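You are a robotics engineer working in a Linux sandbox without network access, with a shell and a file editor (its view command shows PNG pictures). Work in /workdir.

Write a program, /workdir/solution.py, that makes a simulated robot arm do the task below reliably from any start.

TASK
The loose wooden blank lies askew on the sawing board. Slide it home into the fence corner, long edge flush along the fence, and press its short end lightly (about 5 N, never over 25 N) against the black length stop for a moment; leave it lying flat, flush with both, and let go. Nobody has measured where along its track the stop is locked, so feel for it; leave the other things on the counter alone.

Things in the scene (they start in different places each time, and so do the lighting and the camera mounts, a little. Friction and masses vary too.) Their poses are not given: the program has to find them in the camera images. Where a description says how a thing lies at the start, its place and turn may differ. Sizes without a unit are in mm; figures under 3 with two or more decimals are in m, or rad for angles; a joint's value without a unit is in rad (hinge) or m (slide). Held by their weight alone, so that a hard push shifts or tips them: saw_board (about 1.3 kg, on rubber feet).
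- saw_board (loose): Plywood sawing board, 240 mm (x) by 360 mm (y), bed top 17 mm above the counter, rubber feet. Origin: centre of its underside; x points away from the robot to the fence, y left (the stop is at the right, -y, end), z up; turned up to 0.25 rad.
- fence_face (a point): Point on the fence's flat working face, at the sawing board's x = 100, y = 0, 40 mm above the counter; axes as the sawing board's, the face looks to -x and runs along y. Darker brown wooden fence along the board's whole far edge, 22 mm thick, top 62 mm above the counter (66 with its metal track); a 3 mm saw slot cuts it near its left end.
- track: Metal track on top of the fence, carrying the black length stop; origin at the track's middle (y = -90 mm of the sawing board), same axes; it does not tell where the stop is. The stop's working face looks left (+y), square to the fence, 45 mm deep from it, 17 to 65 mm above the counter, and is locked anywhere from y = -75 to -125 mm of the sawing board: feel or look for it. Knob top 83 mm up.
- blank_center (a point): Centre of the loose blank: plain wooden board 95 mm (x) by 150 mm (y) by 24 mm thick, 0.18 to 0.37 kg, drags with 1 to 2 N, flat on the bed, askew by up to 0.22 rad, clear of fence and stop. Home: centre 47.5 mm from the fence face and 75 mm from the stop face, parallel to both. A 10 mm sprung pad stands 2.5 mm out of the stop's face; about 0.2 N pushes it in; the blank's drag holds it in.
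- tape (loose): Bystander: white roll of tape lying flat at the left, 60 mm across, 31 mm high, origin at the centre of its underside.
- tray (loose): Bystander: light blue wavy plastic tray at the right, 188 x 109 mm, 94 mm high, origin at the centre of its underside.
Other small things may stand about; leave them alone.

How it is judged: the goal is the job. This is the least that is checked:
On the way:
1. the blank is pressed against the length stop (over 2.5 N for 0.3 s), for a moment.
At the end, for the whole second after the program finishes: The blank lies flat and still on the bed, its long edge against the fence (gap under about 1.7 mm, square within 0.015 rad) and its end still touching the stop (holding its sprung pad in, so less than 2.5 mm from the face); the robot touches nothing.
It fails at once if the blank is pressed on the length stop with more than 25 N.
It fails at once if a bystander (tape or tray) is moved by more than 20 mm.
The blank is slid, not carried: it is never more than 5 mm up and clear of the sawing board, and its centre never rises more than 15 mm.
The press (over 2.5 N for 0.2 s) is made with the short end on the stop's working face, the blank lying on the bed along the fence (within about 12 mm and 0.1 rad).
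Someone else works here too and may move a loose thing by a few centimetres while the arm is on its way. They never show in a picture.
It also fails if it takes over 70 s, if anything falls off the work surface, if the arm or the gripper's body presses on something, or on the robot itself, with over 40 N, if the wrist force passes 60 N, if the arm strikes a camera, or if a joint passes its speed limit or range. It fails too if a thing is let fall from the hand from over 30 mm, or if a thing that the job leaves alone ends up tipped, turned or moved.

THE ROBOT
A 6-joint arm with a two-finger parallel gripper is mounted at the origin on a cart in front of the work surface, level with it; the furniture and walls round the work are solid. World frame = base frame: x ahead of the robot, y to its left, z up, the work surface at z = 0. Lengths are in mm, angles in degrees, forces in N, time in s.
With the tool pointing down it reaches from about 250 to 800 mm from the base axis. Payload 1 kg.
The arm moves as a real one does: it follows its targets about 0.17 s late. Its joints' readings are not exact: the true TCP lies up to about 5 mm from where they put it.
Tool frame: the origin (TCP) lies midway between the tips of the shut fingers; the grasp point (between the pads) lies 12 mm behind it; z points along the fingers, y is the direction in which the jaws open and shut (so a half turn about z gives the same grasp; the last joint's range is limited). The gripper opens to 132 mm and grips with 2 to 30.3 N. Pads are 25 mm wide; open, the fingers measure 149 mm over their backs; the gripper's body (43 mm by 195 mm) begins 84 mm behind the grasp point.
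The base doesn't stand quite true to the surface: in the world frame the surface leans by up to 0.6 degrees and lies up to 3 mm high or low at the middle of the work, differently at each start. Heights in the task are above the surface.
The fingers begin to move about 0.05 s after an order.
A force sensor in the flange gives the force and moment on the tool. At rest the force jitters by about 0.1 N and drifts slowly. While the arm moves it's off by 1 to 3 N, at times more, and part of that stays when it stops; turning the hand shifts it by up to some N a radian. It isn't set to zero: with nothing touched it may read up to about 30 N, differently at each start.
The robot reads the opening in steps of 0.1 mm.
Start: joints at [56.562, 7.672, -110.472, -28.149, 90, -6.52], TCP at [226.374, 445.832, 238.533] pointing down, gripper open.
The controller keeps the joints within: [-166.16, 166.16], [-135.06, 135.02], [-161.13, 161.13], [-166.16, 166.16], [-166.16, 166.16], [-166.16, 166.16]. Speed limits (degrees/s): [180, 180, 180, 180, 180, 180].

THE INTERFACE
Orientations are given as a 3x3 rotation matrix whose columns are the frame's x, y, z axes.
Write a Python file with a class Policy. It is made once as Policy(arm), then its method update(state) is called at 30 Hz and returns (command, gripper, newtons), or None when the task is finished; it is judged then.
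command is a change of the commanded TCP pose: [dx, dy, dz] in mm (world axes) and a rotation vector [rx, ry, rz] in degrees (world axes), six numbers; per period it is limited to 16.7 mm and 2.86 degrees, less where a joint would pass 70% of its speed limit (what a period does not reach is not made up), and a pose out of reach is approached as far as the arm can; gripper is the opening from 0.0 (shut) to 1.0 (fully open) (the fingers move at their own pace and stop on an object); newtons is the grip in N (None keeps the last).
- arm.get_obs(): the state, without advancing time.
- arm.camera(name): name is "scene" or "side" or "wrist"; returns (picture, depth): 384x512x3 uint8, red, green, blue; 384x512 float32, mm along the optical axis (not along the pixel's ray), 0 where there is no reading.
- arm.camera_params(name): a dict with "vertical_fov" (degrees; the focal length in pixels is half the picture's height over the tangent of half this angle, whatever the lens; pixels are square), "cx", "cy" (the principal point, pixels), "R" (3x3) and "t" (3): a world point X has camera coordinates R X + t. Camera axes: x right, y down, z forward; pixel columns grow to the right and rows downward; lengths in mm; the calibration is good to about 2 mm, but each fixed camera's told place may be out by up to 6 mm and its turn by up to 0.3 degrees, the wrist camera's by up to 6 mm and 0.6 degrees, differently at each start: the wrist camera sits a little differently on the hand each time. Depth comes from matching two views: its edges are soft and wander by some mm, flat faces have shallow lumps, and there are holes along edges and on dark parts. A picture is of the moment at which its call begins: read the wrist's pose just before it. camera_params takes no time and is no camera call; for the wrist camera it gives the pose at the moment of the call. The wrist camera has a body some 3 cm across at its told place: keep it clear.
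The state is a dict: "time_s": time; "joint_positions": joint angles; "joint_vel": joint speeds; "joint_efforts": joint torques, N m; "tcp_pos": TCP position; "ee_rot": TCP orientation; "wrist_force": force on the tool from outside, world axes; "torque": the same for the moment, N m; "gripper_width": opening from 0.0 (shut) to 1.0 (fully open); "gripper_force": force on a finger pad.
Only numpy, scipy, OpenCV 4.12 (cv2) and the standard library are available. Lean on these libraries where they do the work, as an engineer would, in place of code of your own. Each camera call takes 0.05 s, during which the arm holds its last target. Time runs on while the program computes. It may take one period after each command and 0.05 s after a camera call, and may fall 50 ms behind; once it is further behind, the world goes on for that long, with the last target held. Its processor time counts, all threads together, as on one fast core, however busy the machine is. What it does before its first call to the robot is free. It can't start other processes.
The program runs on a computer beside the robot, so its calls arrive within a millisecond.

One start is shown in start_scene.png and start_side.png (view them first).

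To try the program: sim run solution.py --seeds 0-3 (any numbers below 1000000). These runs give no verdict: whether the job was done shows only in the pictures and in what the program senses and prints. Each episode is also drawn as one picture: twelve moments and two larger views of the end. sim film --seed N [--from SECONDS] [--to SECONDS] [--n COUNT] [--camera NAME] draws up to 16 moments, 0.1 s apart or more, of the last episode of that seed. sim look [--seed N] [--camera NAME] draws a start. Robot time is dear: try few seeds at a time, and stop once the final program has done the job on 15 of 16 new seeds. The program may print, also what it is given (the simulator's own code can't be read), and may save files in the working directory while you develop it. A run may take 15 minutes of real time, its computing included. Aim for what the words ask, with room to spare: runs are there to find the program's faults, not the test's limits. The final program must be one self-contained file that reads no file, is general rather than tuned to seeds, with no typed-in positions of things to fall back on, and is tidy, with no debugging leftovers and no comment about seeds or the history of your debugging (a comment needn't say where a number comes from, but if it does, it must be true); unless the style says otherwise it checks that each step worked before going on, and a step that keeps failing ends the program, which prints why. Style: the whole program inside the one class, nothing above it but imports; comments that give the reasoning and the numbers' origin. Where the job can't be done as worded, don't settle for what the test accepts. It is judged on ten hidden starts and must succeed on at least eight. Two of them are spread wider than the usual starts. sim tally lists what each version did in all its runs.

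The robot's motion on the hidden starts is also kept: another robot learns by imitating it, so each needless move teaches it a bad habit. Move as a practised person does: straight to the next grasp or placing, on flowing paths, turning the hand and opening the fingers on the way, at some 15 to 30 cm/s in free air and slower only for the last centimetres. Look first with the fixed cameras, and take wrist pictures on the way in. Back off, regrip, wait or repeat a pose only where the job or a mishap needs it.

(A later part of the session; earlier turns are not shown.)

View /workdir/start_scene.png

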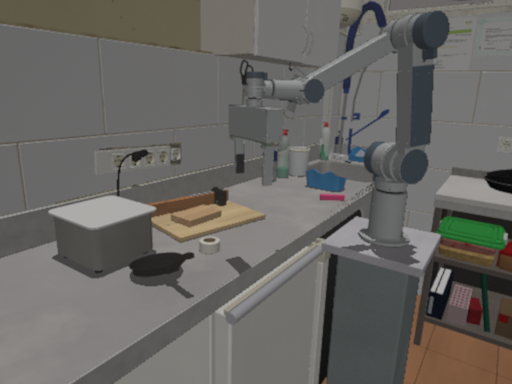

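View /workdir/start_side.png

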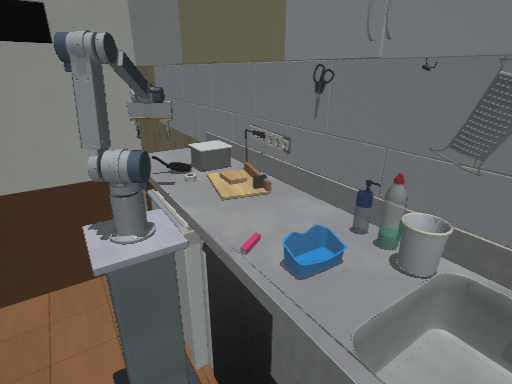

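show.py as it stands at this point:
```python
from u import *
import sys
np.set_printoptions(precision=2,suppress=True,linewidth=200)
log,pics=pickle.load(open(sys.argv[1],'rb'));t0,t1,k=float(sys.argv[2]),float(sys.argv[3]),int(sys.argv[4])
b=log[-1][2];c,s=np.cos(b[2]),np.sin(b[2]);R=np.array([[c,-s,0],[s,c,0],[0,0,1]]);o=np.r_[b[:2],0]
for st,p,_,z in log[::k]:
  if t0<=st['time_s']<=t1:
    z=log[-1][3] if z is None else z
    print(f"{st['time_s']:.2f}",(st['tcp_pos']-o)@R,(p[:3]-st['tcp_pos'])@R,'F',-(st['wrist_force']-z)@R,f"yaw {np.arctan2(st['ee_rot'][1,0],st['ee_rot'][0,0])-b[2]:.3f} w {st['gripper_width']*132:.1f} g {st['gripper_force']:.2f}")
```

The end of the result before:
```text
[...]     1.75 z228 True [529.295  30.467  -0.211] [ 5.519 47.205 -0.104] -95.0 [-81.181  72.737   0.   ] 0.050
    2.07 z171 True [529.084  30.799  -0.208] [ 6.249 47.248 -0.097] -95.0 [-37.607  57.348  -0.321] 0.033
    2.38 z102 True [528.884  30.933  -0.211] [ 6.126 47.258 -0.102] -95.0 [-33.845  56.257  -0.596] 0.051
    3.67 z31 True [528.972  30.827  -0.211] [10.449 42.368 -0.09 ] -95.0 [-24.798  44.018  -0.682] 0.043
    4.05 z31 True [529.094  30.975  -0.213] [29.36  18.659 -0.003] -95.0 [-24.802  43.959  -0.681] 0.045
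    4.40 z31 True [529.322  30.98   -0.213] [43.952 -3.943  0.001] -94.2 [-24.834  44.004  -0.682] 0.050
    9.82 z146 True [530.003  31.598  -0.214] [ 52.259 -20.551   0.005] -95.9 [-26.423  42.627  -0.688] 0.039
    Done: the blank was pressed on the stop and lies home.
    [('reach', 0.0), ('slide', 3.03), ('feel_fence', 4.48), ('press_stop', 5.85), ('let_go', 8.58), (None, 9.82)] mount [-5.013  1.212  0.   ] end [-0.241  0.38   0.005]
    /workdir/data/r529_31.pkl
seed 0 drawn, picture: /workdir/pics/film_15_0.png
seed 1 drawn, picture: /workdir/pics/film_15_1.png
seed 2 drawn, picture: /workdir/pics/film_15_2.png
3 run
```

```bash
cd /workdir; python3 show.py data/r529_31.pkl 0 9.5 2; python3 show.py data/r460_-70.pkl 4.5 9.1 2;  python3 show.py data/r584_81.pkl 4.6 8.4 3
```

View /workdir/pics/film_15_0.png

```text
0.00 [-384.98  339.65  237.59] [ 0.74 -0.5   0.  ] F [0. 0. 0.] yaw 1.315 w 132.0 g 0.00
0.17 [-384.98  339.65  237.59] [13.25 -8.98  0.  ] F [ 0.02 -0.05 -0.02] yaw 1.315 w 131.0 g 0.00
0.23 [-383.99  339.31  237.61] [ 21.84 -15.13  -0.02] F [ 0.31 -0.11  0.07] yaw 1.305 w 120.5 g 0.00
0.30 [-379.    336.33  237.55] [ 29.38 -20.64   0.04] F [ 0.56 -0.26  0.29] yaw 1.273 w 106.8 g 0.00
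0.37 [-371.13  330.93  237.37] [ 36.61 -25.47   0.22] F [0.38 0.14 0.15] yaw 1.227 w 101.8 g 0.00
0.43 [-360.81  324.01  237.34] [ 41.74 -29.02   0.25] F [-0.24  0.32  0.88] yaw 1.172 w 100.5 g 0.00
0.50 [-348.19  315.67  237.41] [ 44.59 -31.16   0.18] F [-0.16  0.84 -0.6 ] yaw 1.112 w 100.2 g 0.00
0.57 [-334.01  306.27  237.49] [ 45.88 -32.25   0.1 ] F [-0.12 -1.06 -0.46] yaw 1.048 w 100.1 g 0.00
0.63 [-319.04  296.31  237.55] [ 46.36 -32.76   0.04] F [ 0.63 -0.76  0.24] yaw 0.984 w 100.1 g 0.00
0.70 [-303.74  286.09  237.6 ] [ 46.53 -33.02  -0.01] F [-0.81 -0.29 -0.43] yaw 0.919 w 100.1 g 0.00
0.77 [-288.32  275.76  237.63] [ 46.58 -33.17  -0.04] F [-0.22  1.55  0.51] yaw 0.853 w 100.1 g 0.00
0.83 [-272.86  265.38  237.65] [ 46.57 -33.25  -0.06] F [ 0.5   1.45 -0.87] yaw 0.788 w 100.1 g 0.00
0.90 [-257.39  254.97  237.66] [ 46.57 -33.33  -0.07] F [0.04 0.78 0.05] yaw 0.722 w 100.1 g 0.00
0.97 [-241.94  244.52  237.66] [ 46.59 -33.36  -0.07] F [ 0.3  -0.48 -1.56] yaw 0.657 w 100.1 g 0.00
1.03 [-226.89  233.64  237.66] [ 47.   -32.94  -0.07] F [-0.49 -0.09 -0.22] yaw 0.592 w 100.1 g 0.00
1.10 [-212.32  222.37  237.64] [ 47.9  -32.16  -0.05] F [0.32 0.16 0.5 ] yaw 0.526 w 100.1 g 0.00
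1.17 [-197.29  211.67  237.82] [ 48.33 -31.94  -0.23] F [0.7  0.32 0.27] yaw 0.461 w 100.1 g 0.00
1.23 [-181.72  201.44  238.17] [ 48.22 -32.18  -0.58] F [ 1.    0.19 -0.02] yaw 0.395 w 100.1 g 0.00
1.30 [-166.04  191.26  238.45] [ 48.01 -32.48  -0.85] F [-0.43  0.65  0.45] yaw 0.330 w 100.1 g 0.00
1.37 [-150.36  181.04  238.66] [ 47.8  -32.74  -1.07] F [-0.26 -0.15  1.28] yaw 0.265 w 100.1 g 0.00
1.43 [-134.91  170.66  238.68] [ 47.7  -32.76  -1.09] F [-0.52  0.18  0.43] yaw 0.199 w 100.1 g 0.00
1.55 [-109.96  153.79  238.69] [ 43.68 -30.07  -9.33] F [ 0.1  -0.36 -0.16] yaw 0.096 w 100.1 g 0.00
1.62 [-98.22 145.7  238.11] [ 46.1  -31.58 -20.3 ] F [ 0.92 -1.08 -0.42] yaw 0.042 w 100.1 g 0.00
1.68 [-83.86 136.17 234.8 ] [ 40.33 -27.87 -30.82] F [ 0.67  0.27 -0.35] yaw -0.026 w 100.1 g 0.00
1.75 [-68.56 126.5  227.87] [ 32.43 -22.2  -38.58] F [-0.45  1.88 -0.3 ] yaw -0.100 w 100.1 g 0.00
1.87 [-50.23 113.14 208.99] [ 23.94  -9.34 -41.65] F [-0.44  0.84  0.13] yaw -0.212 w 100.1 g 0.00
1.93 [-42.3  109.47 199.66] [ 20.15  -5.88 -50.71] F [ 1.87 -0.2  -0.55] yaw -0.269 w 100.1 g 0.00
2.00 [-33.89 107.71 186.71] [ 10.91  -4.08 -52.44] F [ 1.61 -1.18 -0.27] yaw -0.339 w 100.1 g 0.00
2.07 [-27.   106.83 170.69] [  3.07  -3.14 -51.1 ] F [-1.4   0.34  0.92] yaw -0.412 w 100.1 g 0.00
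2.18 [-23.97 105.55 143.24] [ -0.7   -1.8  -47.92] F [-0.1  -1.42  0.84] yaw -0.521 w 100.1 g 0.00
2.25 [-23.14 105.71 131.82] [ -1.59  -1.96 -47.84] F [ 1.49  0.74 -1.08] yaw -0.578 w 100.1 g 0.00
2.32 [-22.26 106.04 117.92] [ -2.5   -2.29 -43.01] F [-0.13 -0.12 -0.54] yaw -0.641 w 100.1 g 0.00
2.38 [-23.17 105.69 102.35] [ -1.54  -1.83 -34.97] F [0.84 0.8  0.29] yaw -0.694 w 100.1 g 0.00
2.50 [-24.52 105.17  82.24] [ -0.09  -1.13 -25.58] F [0.12 0.16 1.03] yaw -0.748 w 100.1 g 0.00
2.57 [-23.9  105.41  75.47] [ -0.71  -1.37 -23.24] F [ 0.29  0.02 -0.83] yaw -0.766 w 100.1 g 0.00
2.63 [-23.39 105.61  68.37] [ -1.22  -1.55 -20.14] F [-0.97  0.71 -0.4 ] yaw -0.777 w 100.1 g 0.00
2.70 [-23.58 105.53  61.49] [ -1.02  -1.48 -17.26] F [-0.14  0.28 -0.81] yaw -0.783 w 100.1 g 0.00
2.77 [-23.91 105.41  55.6 ] [ -0.69  -1.35 -15.37] F [ 0.11 -0.99  0.74] yaw -0.787 w 100.1 g 0.00
2.83 [-24.07 105.35  50.65] [ -0.53  -1.29 -14.42] F [ 1.19 -0.24  0.66] yaw -0.788 w 100.1 g 0.00
2.90 [-24.12 105.33  46.19] [ -0.48  -1.27 -13.33] F [ 0.72 -0.73  0.65] yaw -0.789 w 100.1 g 0.00
2.97 [-24.18 105.3   41.9 ] [ -0.42  -1.24 -10.56] F [-0.06  0.29 -0.03] yaw -0.790 w 100.1 g 0.00
3.03 [-24.4  105.22  37.91] [ 0.02 -1.41 -7.42] F [-0.33  0.59 -0.13] yaw -0.790 w 100.1 g 0.00
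3.10 [-24.57 104.96  34.88] [ 1.27 -2.42 -4.59] F [-0.2   0.16  0.21] yaw -0.791 w 100.1 g 0.00
3.17 [-24.44 104.58  33.02] [ 3.11 -4.31 -2.83] F [-0.34 -0.36 -0.27] yaw -0.791 w 100.1 g 0.00
3.23 [-24.12 103.7   31.89] [ 4.95 -5.97 -1.75] F [-0.27  0.49 -0.42] yaw -0.793 w 100.1 g 0.00
3.30 [-23.54 102.    31.01] [ 6.56 -6.79 -0.9 ] F [-0.41  0.14 -0.69] yaw -0.792 w 100.1 g 0.00
3.37 [-22.69  99.62  30.18] [ 7.7  -6.73 -0.09] F [-0.22 -0.45 -0.15] yaw -0.792 w 100.1 g 0.00
3.43 [-20.63  97.27  30.06] [ 7.74 -7.51  0.01] F [ 0.21 -0.29  0.25] yaw -0.792 w 100.1 g 0.00
3.50 [-17.61  95.15  30.61] [ 7.16 -9.78 -0.57] F [ 0.09  0.5  -0.39] yaw -0.791 w 100.1 g 0.00
3.57 [-14.85  92.67  31.02] [  6.98 -11.99  -1.  ] F [ 0.94 -2.7   0.  ] yaw -0.786 w 100.1 g 0.69
3.63 [-12.64  89.35  30.97] [  7.42 -13.29  -0.98] F [ 0.87 -1.07 -0.23] yaw -0.776 w 100.1 g 0.47
3.75 [-8.42 82.24 30.93] [  7.96 -14.21  -1.01] F [ 1.61 -0.88 -0.86] yaw -0.748 w 100.1 g 0.41
3.82 [-6.4  78.68 30.89] [  8.78 -15.17  -0.99] F [ 1.75 -1.83 -1.02] yaw -0.732 w 100.1 g 0.49
3.88 [-3.83 74.29 30.86] [  9.05 -15.29  -0.98] F [ 1.02 -1.54 -0.73] yaw -0.712 w 100.1 g 0.47
3.95 [-0.73 69.26 30.85] [  8.8  -14.78  -1.  ] F [ 0.43 -1.2  -0.39] yaw -0.695 w 100.1 g 0.43
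4.02 [ 2.34 64.3  30.82] [  8.58 -14.33  -1.  ] F [ 0.33 -0.68  0.8 ] yaw -0.685 w 100.1 g 0.44
4.13 [ 7.47 56.23 30.78] [  8.5  -14.11  -1.  ] F [ 0.75 -0.07 -0.28] yaw -0.679 w 100.1 g 0.39
4.20 [ 9.76 52.64 30.75] [  8.81 -14.51  -0.97] F [ 1.88 -1.7  -0.91] yaw -0.678 w 100.1 g 0.49
4.27 [12.5  48.38 30.72] [  8.2  -13.54  -0.95] F [-0.34 -1.37  0.16] yaw -0.678 w 100.1 g 0.47
4.33 [15.67 43.62 30.73] [  6.71 -11.36  -0.98] F [-1.06 -1.2   0.45] yaw -0.679 w 100.1 g 0.41
4.40 [18.47 39.3  30.7 ] [ 5.15 -8.76 -0.95] F [-0.39 -1.31 -0.22] yaw -0.680 w 100.1 g 0.40
4.52 [21.83 34.01 30.67] [ 2.88 -3.8  -0.91] F [ 1.09 -1.23 -0.82] yaw -0.680 w 100.1 g 0.40
4.58 [22.92 32.44 30.63] [ 2.   -2.22 -0.87] F [ 0.82 -1.42 -1.04] yaw -0.681 w 100.1 g 0.43
4.65 [23.84 31.58 30.63] [ 1.28 -1.37 -0.87] F [ 0.35 -0.49 -0.45] yaw -0.681 w 100.1 g 0.43
4.72 [24.46 31.2  30.63] [ 0.86 -0.99 -0.87] F [ 0.16 -0.47 -0.6 ] yaw -0.681 w 100.1 g 0.44
4.78 [24.8  31.05 30.6 ] [ 0.71 -0.84 -0.84] F [ 0.33 -0.68 -0.15] yaw -0.681 w 100.1 g 0.48
4.85 [25.05 30.99 30.59] [ 0.66 -0.77 -0.83] F [ 0.27 -0.64 -0.1 ] yaw -0.681 w 100.1 g 0.49
4.92 [25.29 30.95 30.6 ] [ 0.62 -0.73 -0.83] F [ 0.27 -0.34 -0.16] yaw -0.681 w 100.1 g 0.49
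4.98 [25.54 30.91 30.61] [ 0.58 -0.69 -0.84] F [ 0.37 -0.26  0.26] yaw -0.681 w 100.1 g 0.48
5.05 [25.78 30.88 30.62] [ 0.53 -0.66 -0.85] F [ 0.65 -0.47  0.05] yaw -0.681 w 100.1 g 0.47
5.12 [26.01 30.85 30.62] [ 0.5  -0.63 -0.86] F [ 0.46 -0.17  0.28] yaw -0.681 w 100.1 g 0.46
5.18 [26.24 30.83 30.63] [ 0.48 -0.61 -0.87] F [ 0.38 -0.25  0.32] yaw -0.681 w 100.1 g 0.45
5.25 [26.46 30.81 30.64] [ 0.46 -0.59 -0.87] F [ 0.65 -0.24  0.01] yaw -0.681 w 100.1 g 0.45
5.32 [26.67 30.8  30.64] [ 0.44 -0.58 -0.88] F [ 0.54 -0.37  0.3 ] yaw -0.681 w 100.1 g 0.44
5.38 [26.88 30.79 30.65] [ 0.43 -0.57 -0.88] F [ 1.06 -0.13  0.23] yaw -0.681 w 100.1 g 0.44
5.45 [27.09 30.78 30.65] [ 0.42 -0.57 -0.89] F [ 0.96 -0.15  0.02] yaw -0.681 w 100.1 g 0.43
5.52 [27.3  30.78 30.66] [ 0.41 -0.56 -0.9 ] F [ 1.33 -0.15 -0.23] yaw -0.681 w 100.1 g 0.43
5.58 [27.51 30.78 30.66] [ 0.41 -0.56 -0.9 ] F [ 1.59 -0.32 -0.27] yaw -0.681 w 100.1 g 0.42
5.65 [27.72 30.78 30.67] [ 0.4  -0.56 -0.91] F [ 1.21 -0.29  0.18] yaw -0.681 w 100.1 g 0.42
5.72 [27.89 30.79 30.65] [ 0.43 -0.57 -0.89] F [ 1.43 -0.04 -0.28] yaw -0.681 w 100.1 g 0.58
5.78 [27.97 30.8  30.59] [ 0.54 -0.58 -0.83] F [ 2.19 -0.23 -1.07] yaw -0.681 w 100.1 g 0.89
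5.85 [28.04 30.81 30.52] [ 0.05 -0.83 -0.76] F [ 2.96  0.27 -1.51] yaw -0.681 w 100.1 g 1.29
5.92 [28.1  30.81 30.48] [-0.06 -1.3  -0.71] F [ 4.03 -0.06 -2.24] yaw -0.681 w 100.1 g 1.76
5.98 [28.12 30.78 30.48] [-0.15 -1.73 -0.71] F [ 4.33 -0.66 -2.4 ] yaw -0.681 w 100.1 g 1.90
6.05 [28.13 30.72 30.47] [-0.25 -2.11 -0.71] F [ 5.15 -1.93 -2.61] yaw -0.681 w 100.1 g 2.20
6.12 [28.15 30.62 30.46] [-0.36 -2.34 -0.7 ] F [ 5.66 -2.86 -2.74] yaw -0.680 w 100.1 g 2.58
6.18 [28.18 30.45 30.45] [-0.5  -2.41 -0.68] F [ 6.46 -3.4  -3.16] yaw -0.680 w 100.1 g 3.00
6.25 [28.22 30.26 30.43] [-0.63 -2.46 -0.67] F [ 6.78 -3.34 -3.5 ] yaw -0.680 w 100.1 g 3.44
6.32 [28.32 30.06 30.45] [-0.83 -2.51 -0.69] F [ 5.28 -2.63 -2.75] yaw -0.680 w 100.1 g 2.90
6.38 [28.37 29.81 30.43] [-0.98 -2.54 -0.67] F [ 6.61 -3.1  -3.17] yaw -0.680 w 100.1 g 3.41
6.45 [28.47 29.6  30.45] [-1.18 -2.58 -0.69] F [ 5.61 -2.66 -2.71] yaw -0.680 w 100.1 g 2.87
6.52 [28.51 29.35 30.43] [-1.33 -2.62 -0.67] F [ 7.15 -2.74 -2.9 ] yaw -0.680 w 100.1 g 3.37
6.58 [28.49 29.13 30.39] [-1.4  -2.68 -0.62] F [ 6.03 -2.94 -3.63] yaw -0.680 w 100.1 g 3.02
6.65 [28.5  28.9  30.36] [-1.51 -2.71 -0.59] F [ 6.59 -3.34 -4.25] yaw -0.680 w 100.1 g 3.20
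6.72 [28.49 28.69 30.33] [-1.61 -2.72 -0.56] F [ 6.07 -3.72 -4.58] yaw -0.680 w 100.1 g 3.18
6.78 [28.5  28.48 30.3 ] [-1.71 -2.7  -0.54] F [ 5.85 -3.55 -5.2 ] yaw -0.680 w 100.1 g 3.19
6.85 [28.49 28.28 30.27] [-1.8  -2.69 -0.51] F [ 5.55 -3.72 -5.71] yaw -0.680 w 100.1 g 3.18
6.92 [28.48 28.07 30.23] [-1.89 -2.66 -0.47] F [ 5.4  -3.97 -5.94] yaw -0.680 w 100.1 g 3.13
6.98 [28.48 27.85 30.19] [-1.98 -2.61 -0.43] F [ 5.14 -3.86 -5.97] yaw -0.680 w 100.1 g 3.09
7.05 [28.46 27.64 30.15] [-2.07 -2.51 -0.39] F [ 4.98 -3.55 -5.93] yaw -0.680 w 100.1 g 3.05
7.12 [28.46 27.45 30.11] [-2.15 -2.31 -0.35] F [ 4.73 -3.51 -5.87] yaw -0.680 w 100.1 g 3.06
7.18 [28.46 27.3  30.1 ] [-2.24 -2.17 -0.34] F [ 4.99 -3.69 -6.43] yaw -0.680 w 100.1 g 3.05
7.25 [28.44 27.19 30.07] [-2.31 -2.05 -0.31] F [ 4.81 -3.43 -5.78] yaw -0.680 w 100.1 g 2.92
7.32 [28.43 27.13 30.05] [-2.39 -2.22 -0.29] F [ 4.57 -3.2  -5.51] yaw -0.680 w 100.1 g 2.84
7.38 [28.43 27.06 30.04] [-2.45 -2.38 -0.28] F [ 3.92 -3.57 -5.64] yaw -0.680 w 100.1 g 2.79
7.45 [28.41 26.92 30.01] [-2.49 -2.46 -0.24] F [ 3.64 -3.4  -5.39] yaw -0.679 w 100.1 g 2.68
7.52 [28.4  26.73 29.97] [-2.54 -2.5  -0.21] F [ 3.4  -3.33 -5.14] yaw -0.679 w 100.1 g 2.62
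7.58 [28.39 26.51 29.93] [-2.58 -2.53 -0.16] F [ 3.2  -3.27 -5.52] yaw -0.679 w 100.1 g 2.58
7.65 [28.38 26.27 29.88] [-2.61 -2.56 -0.11] F [ 3.15 -2.89 -5.07] yaw -0.679 w 100.1 g 2.56
7.72 [28.37 26.04 29.83] [-2.64 -2.61 -0.07] F [ 2.62 -3.07 -4.66] yaw -0.679 w 100.1 g 2.54
7.78 [28.34 25.74 29.86] [-2.64 -2.59 -0.1 ] F [ 2.29 -2.73 -3.59] yaw -0.679 w 100.1 g 2.19
7.85 [28.05 25.15 29.92] [-2.34 -2.34 -0.16] F [ 0.27 -1.67 -1.57] yaw -0.679 w 100.1 g 1.33
7.92 [27.35 24.37 29.84] [-1.59 -2.01 -0.07] F [-0.46 -1.   -0.85] yaw -0.680 w 100.1 g 0.63
7.98 [26.79 23.83 29.91] [-0.98 -1.9  -0.15] F [-1.02 -2.81 -0.73] yaw -0.680 w 100.1 g 1.57
8.05 [26.33 23.7  30.01] [-0.45 -1.97 -0.24] F [-1.06 -4.74  0.08] yaw -0.680 w 100.2 g 2.26
8.12 [25.93 23.65 30.04] [ 0.01 -1.97 -0.28] F [-0.8  -5.63  0.15] yaw -0.679 w 100.2 g 2.64
8.18 [25.7  23.61 30.06] [ 0.3  -1.94 -0.29] F [-0.66 -5.65  0.65] yaw -0.679 w 100.2 g 2.93
8.25 [25.66 23.58 30.06] [ 0.39 -1.89 -0.3 ] F [-0.43 -6.2   0.8 ] yaw -0.678 w 100.2 g 3.03
8.32 [25.68 23.48 30.06] [ 0.42 -1.81 -0.29] F [-0.36 -5.64  0.77] yaw -0.679 w 100.2 g 2.76
8.38 [25.7  23.4  30.06] [ 0.45 -1.76 -0.29] F [-0.17 -5.43  0.53] yaw -0.679 w 100.2 g 2.74
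8.45 [25.72 23.35 30.05] [ 0.49 -1.73 -0.29] F [-0.56 -5.55  0.81] yaw -0.678 w 100.2 g 2.73
8.52 [25.73 23.32 30.05] [ 0.53 -1.72 -0.29] F [-0.6  -5.49  0.76] yaw -0.678 w 100.2 g 2.74
8.58 [25.74 23.3  30.05] [ 0.42 -1.29  0.  ] F [-0.42 -5.58  0.97] yaw -0.678 w 100.2 g 2.74
8.65 [25.74 23.17 30.04] [ 0.18 -0.44  0.01] F [-0.16 -2.98  0.27] yaw -0.679 w 100.7 g 1.54
8.72 [25.93 22.41 30.04] [-0.12  0.63  0.01] F [ 0.01 -0.01  0.61] yaw -0.679 w 103.7 g 0.11
8.78 [26.08 22.04 30.14] [-0.31  1.15  0.69] F [-0.42  0.27  0.82] yaw -0.680 w 107.5 g 0.00
8.85 [26.22 22.07 30.49] [-0.47  1.18  4.24] F [-0.49  0.06  0.14] yaw -0.681 w 111.4 g 0.00
8.92 [26.53 22.13 31.36] [-0.78  1.15 10.38] F [-0.8   0.29  0.89] yaw -0.682 w 115.4 g 0.00
8.98 [26.36 22.09 33.36] [-0.62  1.19 18.5 ] F [-0.46 -0.01  0.74] yaw -0.683 w 117.5 g 0.00
9.05 [26.02 22.02 37.64] [-0.28  1.27 27.12] F [-0.15  0.42  0.74] yaw -0.683 w 118.0 g 0.00
9.12 [25.67 21.95 44.83] [ 0.07  1.34 33.28] F [-0.35  0.23  0.39] yaw -0.683 w 118.1 g 0.00
9.18 [25.1  21.84 54.53] [ 0.63  1.46 36.91] F [-0.57  0.08  1.62] yaw -0.683 w 118.1 g 0.00
9.25 [24.15 21.65 65.63] [ 1.59  1.65 39.16] F [-0.54 -0.64  1.42] yaw -0.683 w 118.1 g 0.00
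9.32 [23.91 21.6  78.06] [ 1.82  1.69 39.07] F [0.39 0.45 0.52] yaw -0.683 w 118.1 g 0.00
9.38 [24.24 21.67 91.26] [ 1.5   1.63 36.24] F [0.95 0.26 0.38] yaw -0.683 w 118.1 g 0.00
9.45 [ 24.6   21.74 104.23] [ 1.14  1.56 31.69] F [-0.38  0.42 -0.42] yaw -0.683 w 118.1 g 0.00
4.53 [18.16 51.57 35.26] [ 5.5  -9.6  -0.99] F [ 0.85 -0.69 -0.54] yaw -0.718 w 100.1 g 0.47
4.65 [21.65 45.92 35.22] [ 3.41 -4.66 -0.88] F [ 1.16 -0.17 -0.18] yaw -0.719 w 100.1 g 0.47
4.72 [22.86 44.09 35.18] [ 2.4  -2.84 -0.84] F [ 1.44 -0.51 -1.27] yaw -0.719 w 100.1 g 0.52
4.78 [23.97 42.95 35.2 ] [ 1.49 -1.69 -0.87] F [ 1.55  0.03 -0.23] yaw -0.718 w 100.1 g 0.49
4.85 [24.71 42.38 35.2 ] [ 0.95 -1.12 -0.87] F [ 1.32  0.16 -0.2 ] yaw -0.718 w 100.1 g 0.49
4.92 [25.12 42.15 35.19] [ 0.74 -0.89 -0.85] F [ 1.48 -0.36 -0.45] yaw -0.718 w 100.1 g 0.51
4.98 [25.37 42.06 35.17] [ 0.69 -0.8  -0.84] F [ 1.81 -0.07 -0.12] yaw -0.717 w 100.1 g 0.52
5.05 [25.61 42.02 35.17] [ 0.65 -0.76 -0.84] F [ 2.    0.16 -0.32] yaw -0.717 w 100.1 g 0.52
5.12 [25.86 41.97 35.18] [ 0.6  -0.71 -0.85] F [ 2.07  0.3  -0.22] yaw -0.717 w 100.1 g 0.50
5.18 [26.11 41.94 35.19] [ 0.55 -0.68 -0.86] F [ 2.07  0.61 -0.23] yaw -0.717 w 100.1 g 0.49
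5.25 [26.34 41.91 35.2 ] [ 0.52 -0.65 -0.86] F [ 2.03  1.02 -0.38] yaw -0.717 w 100.1 g 0.48
5.32 [26.57 41.89 35.21] [ 0.49 -0.63 -0.87] F [ 1.86  0.54 -0.01] yaw -0.717 w 100.1 g 0.48
5.38 [26.79 41.87 35.21] [ 0.47 -0.61 -0.88] F [ 1.87  0.19 -0.38] yaw -0.717 w 100.1 g 0.47
5.45 [27.   41.86 35.22] [ 0.46 -0.59 -0.88] F [ 1.89  0.62 -0.35] yaw -0.717 w 100.1 g 0.46
5.52 [27.21 41.85 35.23] [ 0.45 -0.58 -0.89] F [ 1.89  0.88 -0.24] yaw -0.718 w 100.1 g 0.46
5.58 [27.43 41.84 35.23] [ 0.43 -0.58 -0.9 ] F [ 1.81  0.69 -0.07] yaw -0.718 w 100.1 g 0.45
5.65 [27.63 41.84 35.23] [ 0.43 -0.58 -0.9 ] F [ 2.08  0.61 -0.15] yaw -0.718 w 100.1 g 0.45
5.72 [27.84 41.84 35.24] [ 0.42 -0.57 -0.9 ] F [1.52 0.73 0.23] yaw -0.718 w 100.1 g 0.44
5.78 [28.05 41.81 35.25] [ 0.41 -0.55 -0.91] F [1.59 0.71 0.01] yaw -0.718 w 100.1 g 0.44
5.85 [28.18 41.81 35.2 ] [ 0.48 -0.55 -0.87] F [ 2.26  0.4  -0.13] yaw -0.718 w 100.1 g 0.72
5.92 [28.25 41.82 35.13] [ 0.62 -0.55 -0.8 ] F [ 2.65  0.5  -0.8 ] yaw -0.718 w 100.1 g 1.05
5.98 [28.32 41.82 35.08] [-0.01 -1.02 -0.75] F [ 3.81  0.49 -1.64] yaw -0.718 w 100.1 g 1.50
6.05 [28.35 41.8  35.06] [-0.11 -1.47 -0.72] F [ 4.28  0.16 -1.92] yaw -0.718 w 100.1 g 1.73
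6.12 [28.36 41.73 35.05] [-0.2  -1.87 -0.72] F [ 4.55 -1.23 -1.74] yaw -0.718 w 100.1 g 1.94
6.18 [28.37 41.61 35.05] [-0.29 -2.14 -0.71] F [ 4.95 -2.11 -2.2 ] yaw -0.717 w 100.1 g 2.27
6.25 [28.4  41.33 35.03] [-0.41 -2.22 -0.69] F [ 5.64 -2.27 -2.44] yaw -0.717 w 100.1 g 2.59
6.32 [28.44 40.99 35.02] [-0.55 -2.2  -0.68] F [ 6.41 -2.72 -2.98] yaw -0.717 w 100.1 g 2.94
6.38 [28.47 40.68 35.  ] [-0.68 -2.16 -0.67] F [ 6.84 -3.2  -3.41] yaw -0.717 w 100.1 g 3.30
6.45 [28.52 40.4  35.  ] [-0.83 -2.12 -0.67] F [ 6.99 -3.25 -3.4 ] yaw -0.717 w 100.1 g 3.25
6.52 [28.59 40.07 35.01] [-1.01 -2.07 -0.67] F [ 6.56 -2.7  -3.19] yaw -0.717 w 100.1 g 3.08
6.58 [28.62 39.79 35.  ] [-1.13 -2.07 -0.66] F [ 7.2  -3.23 -3.72] yaw -0.717 w 100.1 g 3.36
6.65 [28.68 39.56 35.01] [-1.29 -2.08 -0.67] F [ 6.57 -3.04 -3.11] yaw -0.717 w 100.1 g 3.10
6.72 [28.73 39.26 35.01] [-1.45 -2.03 -0.67] F [ 6.63 -3.18 -3.21] yaw -0.717 w 100.1 g 3.08
6.78 [28.76 39.   35.  ] [-1.58 -2.   -0.66] F [ 7.57 -3.45 -3.5 ] yaw -0.717 w 100.1 g 3.34
6.85 [28.72 38.76 34.96] [-1.63 -1.98 -0.63] F [ 6.1  -3.44 -3.92] yaw -0.717 w 100.1 g 2.88
6.92 [28.73 38.52 34.95] [-1.74 -1.96 -0.61] F [ 6.78 -3.58 -4.36] yaw -0.717 w 100.1 g 2.98
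6.98 [28.71 38.28 34.94] [-1.82 -1.94 -0.6 ] F [ 6.44 -3.55 -4.5 ] yaw -0.717 w 100.1 g 2.84
7.05 [28.7  38.06 34.93] [-1.91 -1.94 -0.59] F [ 5.99 -3.13 -4.49] yaw -0.717 w 100.1 g 2.76
7.12 [28.7  37.83 34.91] [-2.01 -1.95 -0.58] F [ 5.97 -3.5  -4.69] yaw -0.717 w 100.1 g 2.68
7.18 [28.69 37.6  34.9 ] [-2.1  -1.94 -0.56] F [ 5.64 -3.44 -4.51] yaw -0.717 w 100.1 g 2.57
7.25 [28.67 37.34 34.88] [-2.18 -1.91 -0.54] F [ 4.96 -3.4  -3.93] yaw -0.717 w 100.1 g 2.49
7.32 [28.66 37.09 34.86] [-2.25 -1.89 -0.52] F [ 4.31 -3.05 -3.92] yaw -0.717 w 100.1 g 2.41
7.38 [28.57 36.75 34.82] [-2.21 -1.85 -0.48] F [ 2.15 -2.12 -2.93] yaw -0.717 w 100.1 g 1.76
7.45 [28.34 36.28 34.69] [-1.98 -1.77 -0.36] F [ 0.26 -1.48 -2.  ] yaw -0.717 w 100.1 g 1.29
7.52 [27.82 35.76 34.39] [-1.41 -1.69 -0.06] F [-0.46 -1.35 -0.74] yaw -0.717 w 100.1 g 0.52
7.58 [27.26 35.28 34.33] [-0.79 -1.67  0.01] F [-0.8  -1.61 -0.66] yaw -0.717 w 100.1 g 0.53
7.65 [26.9  34.89 34.46] [-0.37 -1.7  -0.12] F [-0.9  -2.63  0.07] yaw -0.717 w 100.1 g 1.13
7.72 [26.61 34.74 34.54] [-0.02 -1.77 -0.2 ] F [-0.88 -4.58  1.09] yaw -0.717 w 100.1 g 1.88
7.78 [26.39 34.68 34.57] [ 0.26 -1.86 -0.24] F [-0.81 -5.45  1.76] yaw -0.716 w 100.1 g 2.20
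7.85 [26.33 34.61 34.66] [ 0.38 -1.87 -0.32] F [-0.86 -5.86  1.46] yaw -0.716 w 100.2 g 2.58
7.92 [26.4  34.54 34.78] [ 0.38 -1.81 -0.45] F [-0.76 -6.79  1.35] yaw -0.716 w 100.2 g 2.77
7.98 [26.44 34.36 34.81] [ 0.39 -1.7  -0.48] F [-0.72 -5.52  1.54] yaw -0.716 w 100.2 g 2.54
8.05 [26.46 34.22 34.81] [ 0.43 -1.64 -0.48] F [-0.76 -5.9   1.53] yaw -0.716 w 100.2 g 2.51
8.12 [26.47 34.13 34.81] [ 0.48 -1.62 -0.48] F [-0.62 -5.77  1.32] yaw -0.716 w 100.2 g 2.51
8.18 [26.48 34.06 34.81] [ 0.53 -1.61 -0.48] F [-0.77 -5.64  1.32] yaw -0.716 w 100.2 g 2.51
8.25 [26.5  33.99 34.81] [ 0.57 -1.61 -0.48] F [-0.62 -5.44  1.07] yaw -0.716 w 100.2 g 2.51
8.32 [26.51 33.92 34.81] [ 0.61 -1.61 -0.48] F [-0.51 -5.67  1.07] yaw -0.716 w 100.2 g 2.51
8.38 [26.52 33.85 34.81] [ 0.66 -1.61 -0.47] F [-0.35 -5.53  1.05] yaw -0.716 w 100.2 g 2.51
8.45 [26.53 33.78 34.81] [ 0.69 -1.61 -0.48] F [-0.42 -5.57  0.84] yaw -0.716 w 100.2 g 2.51
8.52 [26.54 33.71 34.81] [ 0.33 -0.74 -0.  ] F [-0.4  -5.39  1.17] yaw -0.716 w 100.2 g 2.51
8.58 [26.56 33.29 34.79] [0.13 0.11 0.02] F [ 0.3  -1.51  1.17] yaw -0.716 w 102.0 g 0.64
8.65 [26.77 32.69 35.04] [-0.16  0.9  -0.23] F [0.17 0.5  0.07] yaw -0.717 w 105.5 g 0.00
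8.72 [26.93 32.67 35.42] [-0.36  1.01  0.18] F [ 0.27  0.23 -0.27] yaw -0.718 w 109.4 g 0.00
8.78 [27.04 32.68 35.69] [-0.49  1.04  3.79] F [ 0.04 -0.09  0.16] yaw -0.718 w 113.4 g 0.00
8.85 [27.25 32.68 36.4 ] [-0.71  1.05 10.1 ] F [ 0.53 -0.11  0.27] yaw -0.719 w 116.7 g 0.00
8.92 [26.82 32.66 38.16] [-0.28  1.08 18.47] F [0.64 0.5  0.19] yaw -0.720 w 117.8 g 0.00
8.98 [26.37 32.64 42.36] [ 0.17  1.1  27.16] F [0.67 1.14 0.01] yaw -0.720 w 118.1 g 0.00
9.05 [25.83 32.61 49.43] [ 0.71  1.13 33.44] F [1.25 1.42 1.04] yaw -0.720 w 118.1 g 0.00
4.65 [20.02 26.7  31.64] [  4.54 -10.06  -1.05] F [ 0.24 -0.17 -1.39] yaw -0.699 w 100.1 g 0.64
4.80 [23.65 19.61 31.57] [ 2.35 -4.82 -1.02] F [-0.16 -1.55 -1.83] yaw -0.699 w 100.1 g 0.70
4.90 [25.21 16.99 31.53] [ 1.09 -2.2  -0.98] F [ 0.56 -0.86 -1.95] yaw -0.699 w 100.1 g 0.69
5.00 [26.15 15.79 31.5 ] [ 0.45 -1.   -0.95] F [ 1.12 -0.14 -1.61] yaw -0.699 w 100.1 g 0.72
5.10 [26.53 15.5  31.43] [ 0.37 -0.71 -0.88] F [ 0.86 -0.73 -1.51] yaw -0.698 w 100.1 g 0.73
5.20 [26.86 15.38 31.42] [ 0.34 -0.59 -0.87] F [ 0.89 -0.62 -1.99] yaw -0.698 w 100.1 g 0.72
5.30 [27.21 15.29 31.42] [ 0.29 -0.5  -0.87] F [ 0.99 -0.51 -1.94] yaw -0.698 w 100.1 g 0.70
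5.40 [27.54 15.2  31.42] [ 0.26 -0.4  -0.87] F [ 1.   -0.37 -2.03] yaw -0.698 w 100.1 g 0.69
5.50 [27.86 15.15 31.42] [ 0.24 -0.35 -0.87] F [ 1.38 -0.2  -2.03] yaw -0.698 w 100.1 g 0.78
5.60 [28.07 15.12 31.37] [ 0.34 -0.32 -0.81] F [ 2.18 -1.   -2.39] yaw -0.698 w 100.1 g 0.99
5.70 [28.21 15.1  31.3 ] [-0.27 -0.77 -0.75] F [ 3.94 -1.24 -3.76] yaw -0.698 w 100.1 g 1.80
5.80 [28.25 15.1  31.28] [-0.42 -1.44 -0.73] F [ 4.51 -1.41 -4.35] yaw -0.698 w 100.1 g 2.08
5.90 [28.25 15.03 31.28] [-0.53 -2.01 -0.73] F [ 4.36 -2.7  -4.02] yaw -0.699 w 100.1 g 2.07
6.00 [28.21 14.57 31.27] [-0.62 -2.01 -0.72] F [ 5.03 -2.55 -3.88] yaw -0.698 w 100.1 g 2.04
6.10 [28.19 13.81 31.28] [-0.69 -1.77 -0.73] F [ 3.4  -2.6  -3.26] yaw -0.698 w 100.1 g 1.75
6.20 [28.16 13.05 31.29] [-0.72 -1.54 -0.74] F [ 3.18 -2.64 -2.61] yaw -0.698 w 100.1 g 1.48
6.30 [28.14 12.38 31.3 ] [-0.76 -1.38 -0.75] F [ 2.88 -2.36 -1.53] yaw -0.698 w 100.1 g 1.39
6.40 [28.17 11.77 31.35] [-0.85 -1.31 -0.8 ] F [ 3.38 -2.34 -1.42] yaw -0.698 w 100.1 g 1.46
6.50 [28.18 11.22 31.37] [-0.92 -1.3  -0.82] F [ 2.85 -1.83 -0.75] yaw -0.698 w 100.1 g 1.51
6.60 [28.19 10.71 31.4 ] [-0.98 -1.36 -0.85] F [ 2.44 -2.21 -0.36] yaw -0.698 w 100.1 g 1.56
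6.70 [28.2  10.18 31.42] [-1.02 -1.4  -0.87] F [ 3.   -1.99 -0.63] yaw -0.698 w 100.1 g 1.58
6.80 [28.15  9.63 31.42] [-1.01 -1.45 -0.87] F [ 1.65 -2.08 -0.39] yaw -0.698 w 100.1 g 1.24
6.90 [28.09  9.07 31.4 ] [-0.93 -1.46 -0.85] F [ 0.88 -2.04 -0.55] yaw -0.698 w 100.1 g 0.98
7.00 [28.02  8.49 31.38] [-0.82 -1.51 -0.83] F [-0.06 -1.89 -1.1 ] yaw -0.698 w 100.1 g 0.88
7.10 [27.97  8.25 31.35] [-0.69 -1.75 -0.8 ] F [-0.27 -3.3  -0.7 ] yaw -0.698 w 100.1 g 1.61
7.20 [27.96  8.16 31.33] [-0.61 -2.   -0.78] F [ 0.03 -4.13 -0.72] yaw -0.697 w 100.1 g 2.09
7.30 [27.95  8.06 31.32] [-0.54 -2.08 -0.77] F [ 0.31 -5.31 -0.51] yaw -0.697 w 100.1 g 2.73
7.40 [27.94  8.   31.31] [-0.48 -2.05 -0.76] F [ 0.29 -5.93 -0.89] yaw -0.696 w 100.2 g 3.04
7.50 [27.94  7.99 31.31] [-0.44 -2.01 -0.76] F [ 0.66 -6.33 -1.08] yaw -0.696 w 100.2 g 3.10
7.60 [27.94  7.99 31.31] [-0.41 -1.97 -0.76] F [ 0.59 -6.28 -1.03] yaw -0.696 w 100.2 g 3.10
7.70 [27.94  7.98 31.31] [-0.37 -1.93 -0.76] F [ 0.57 -6.1  -0.97] yaw -0.696 w 100.2 g 3.11
7.80 [27.94  7.99 31.31] [-0.34 -1.89 -0.76] F [ 0.75 -6.23 -1.22] yaw -0.696 w 100.2 g 3.11
7.90 [27.95  7.85 31.32] [-0.12 -0.51 -0.01] F [ 0.03 -3.16 -0.07] yaw -0.696 w 100.7 g 1.49
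8.00 [27.87  6.68 31.36] [ 0.04  1.12 -0.05] F [-0.81  0.21 -0.84] yaw -0.697 w 105.5 g 0.00
8.10 [27.55  6.58 31.14] [0.38 1.35 2.51] F [-0.52  0.1  -0.84] yaw -0.699 w 111.4 g 0.00
8.20 [27.01  6.67 30.89] [ 0.93  1.3  12.1 ] F [-0.86 -0.42 -0.05] yaw -0.700 w 116.7 g 0.00
8.30 [26.5   6.75 34.31] [ 1.44  1.23 25.04] F [0.14 0.04 0.05] yaw -0.700 w 118.0 g 0.00
8.40 [26.26  6.79 44.51] [ 1.69  1.19 34.86] F [-0.62 -0.18  0.84] yaw -0.701 w 118.1 g 0.00
```

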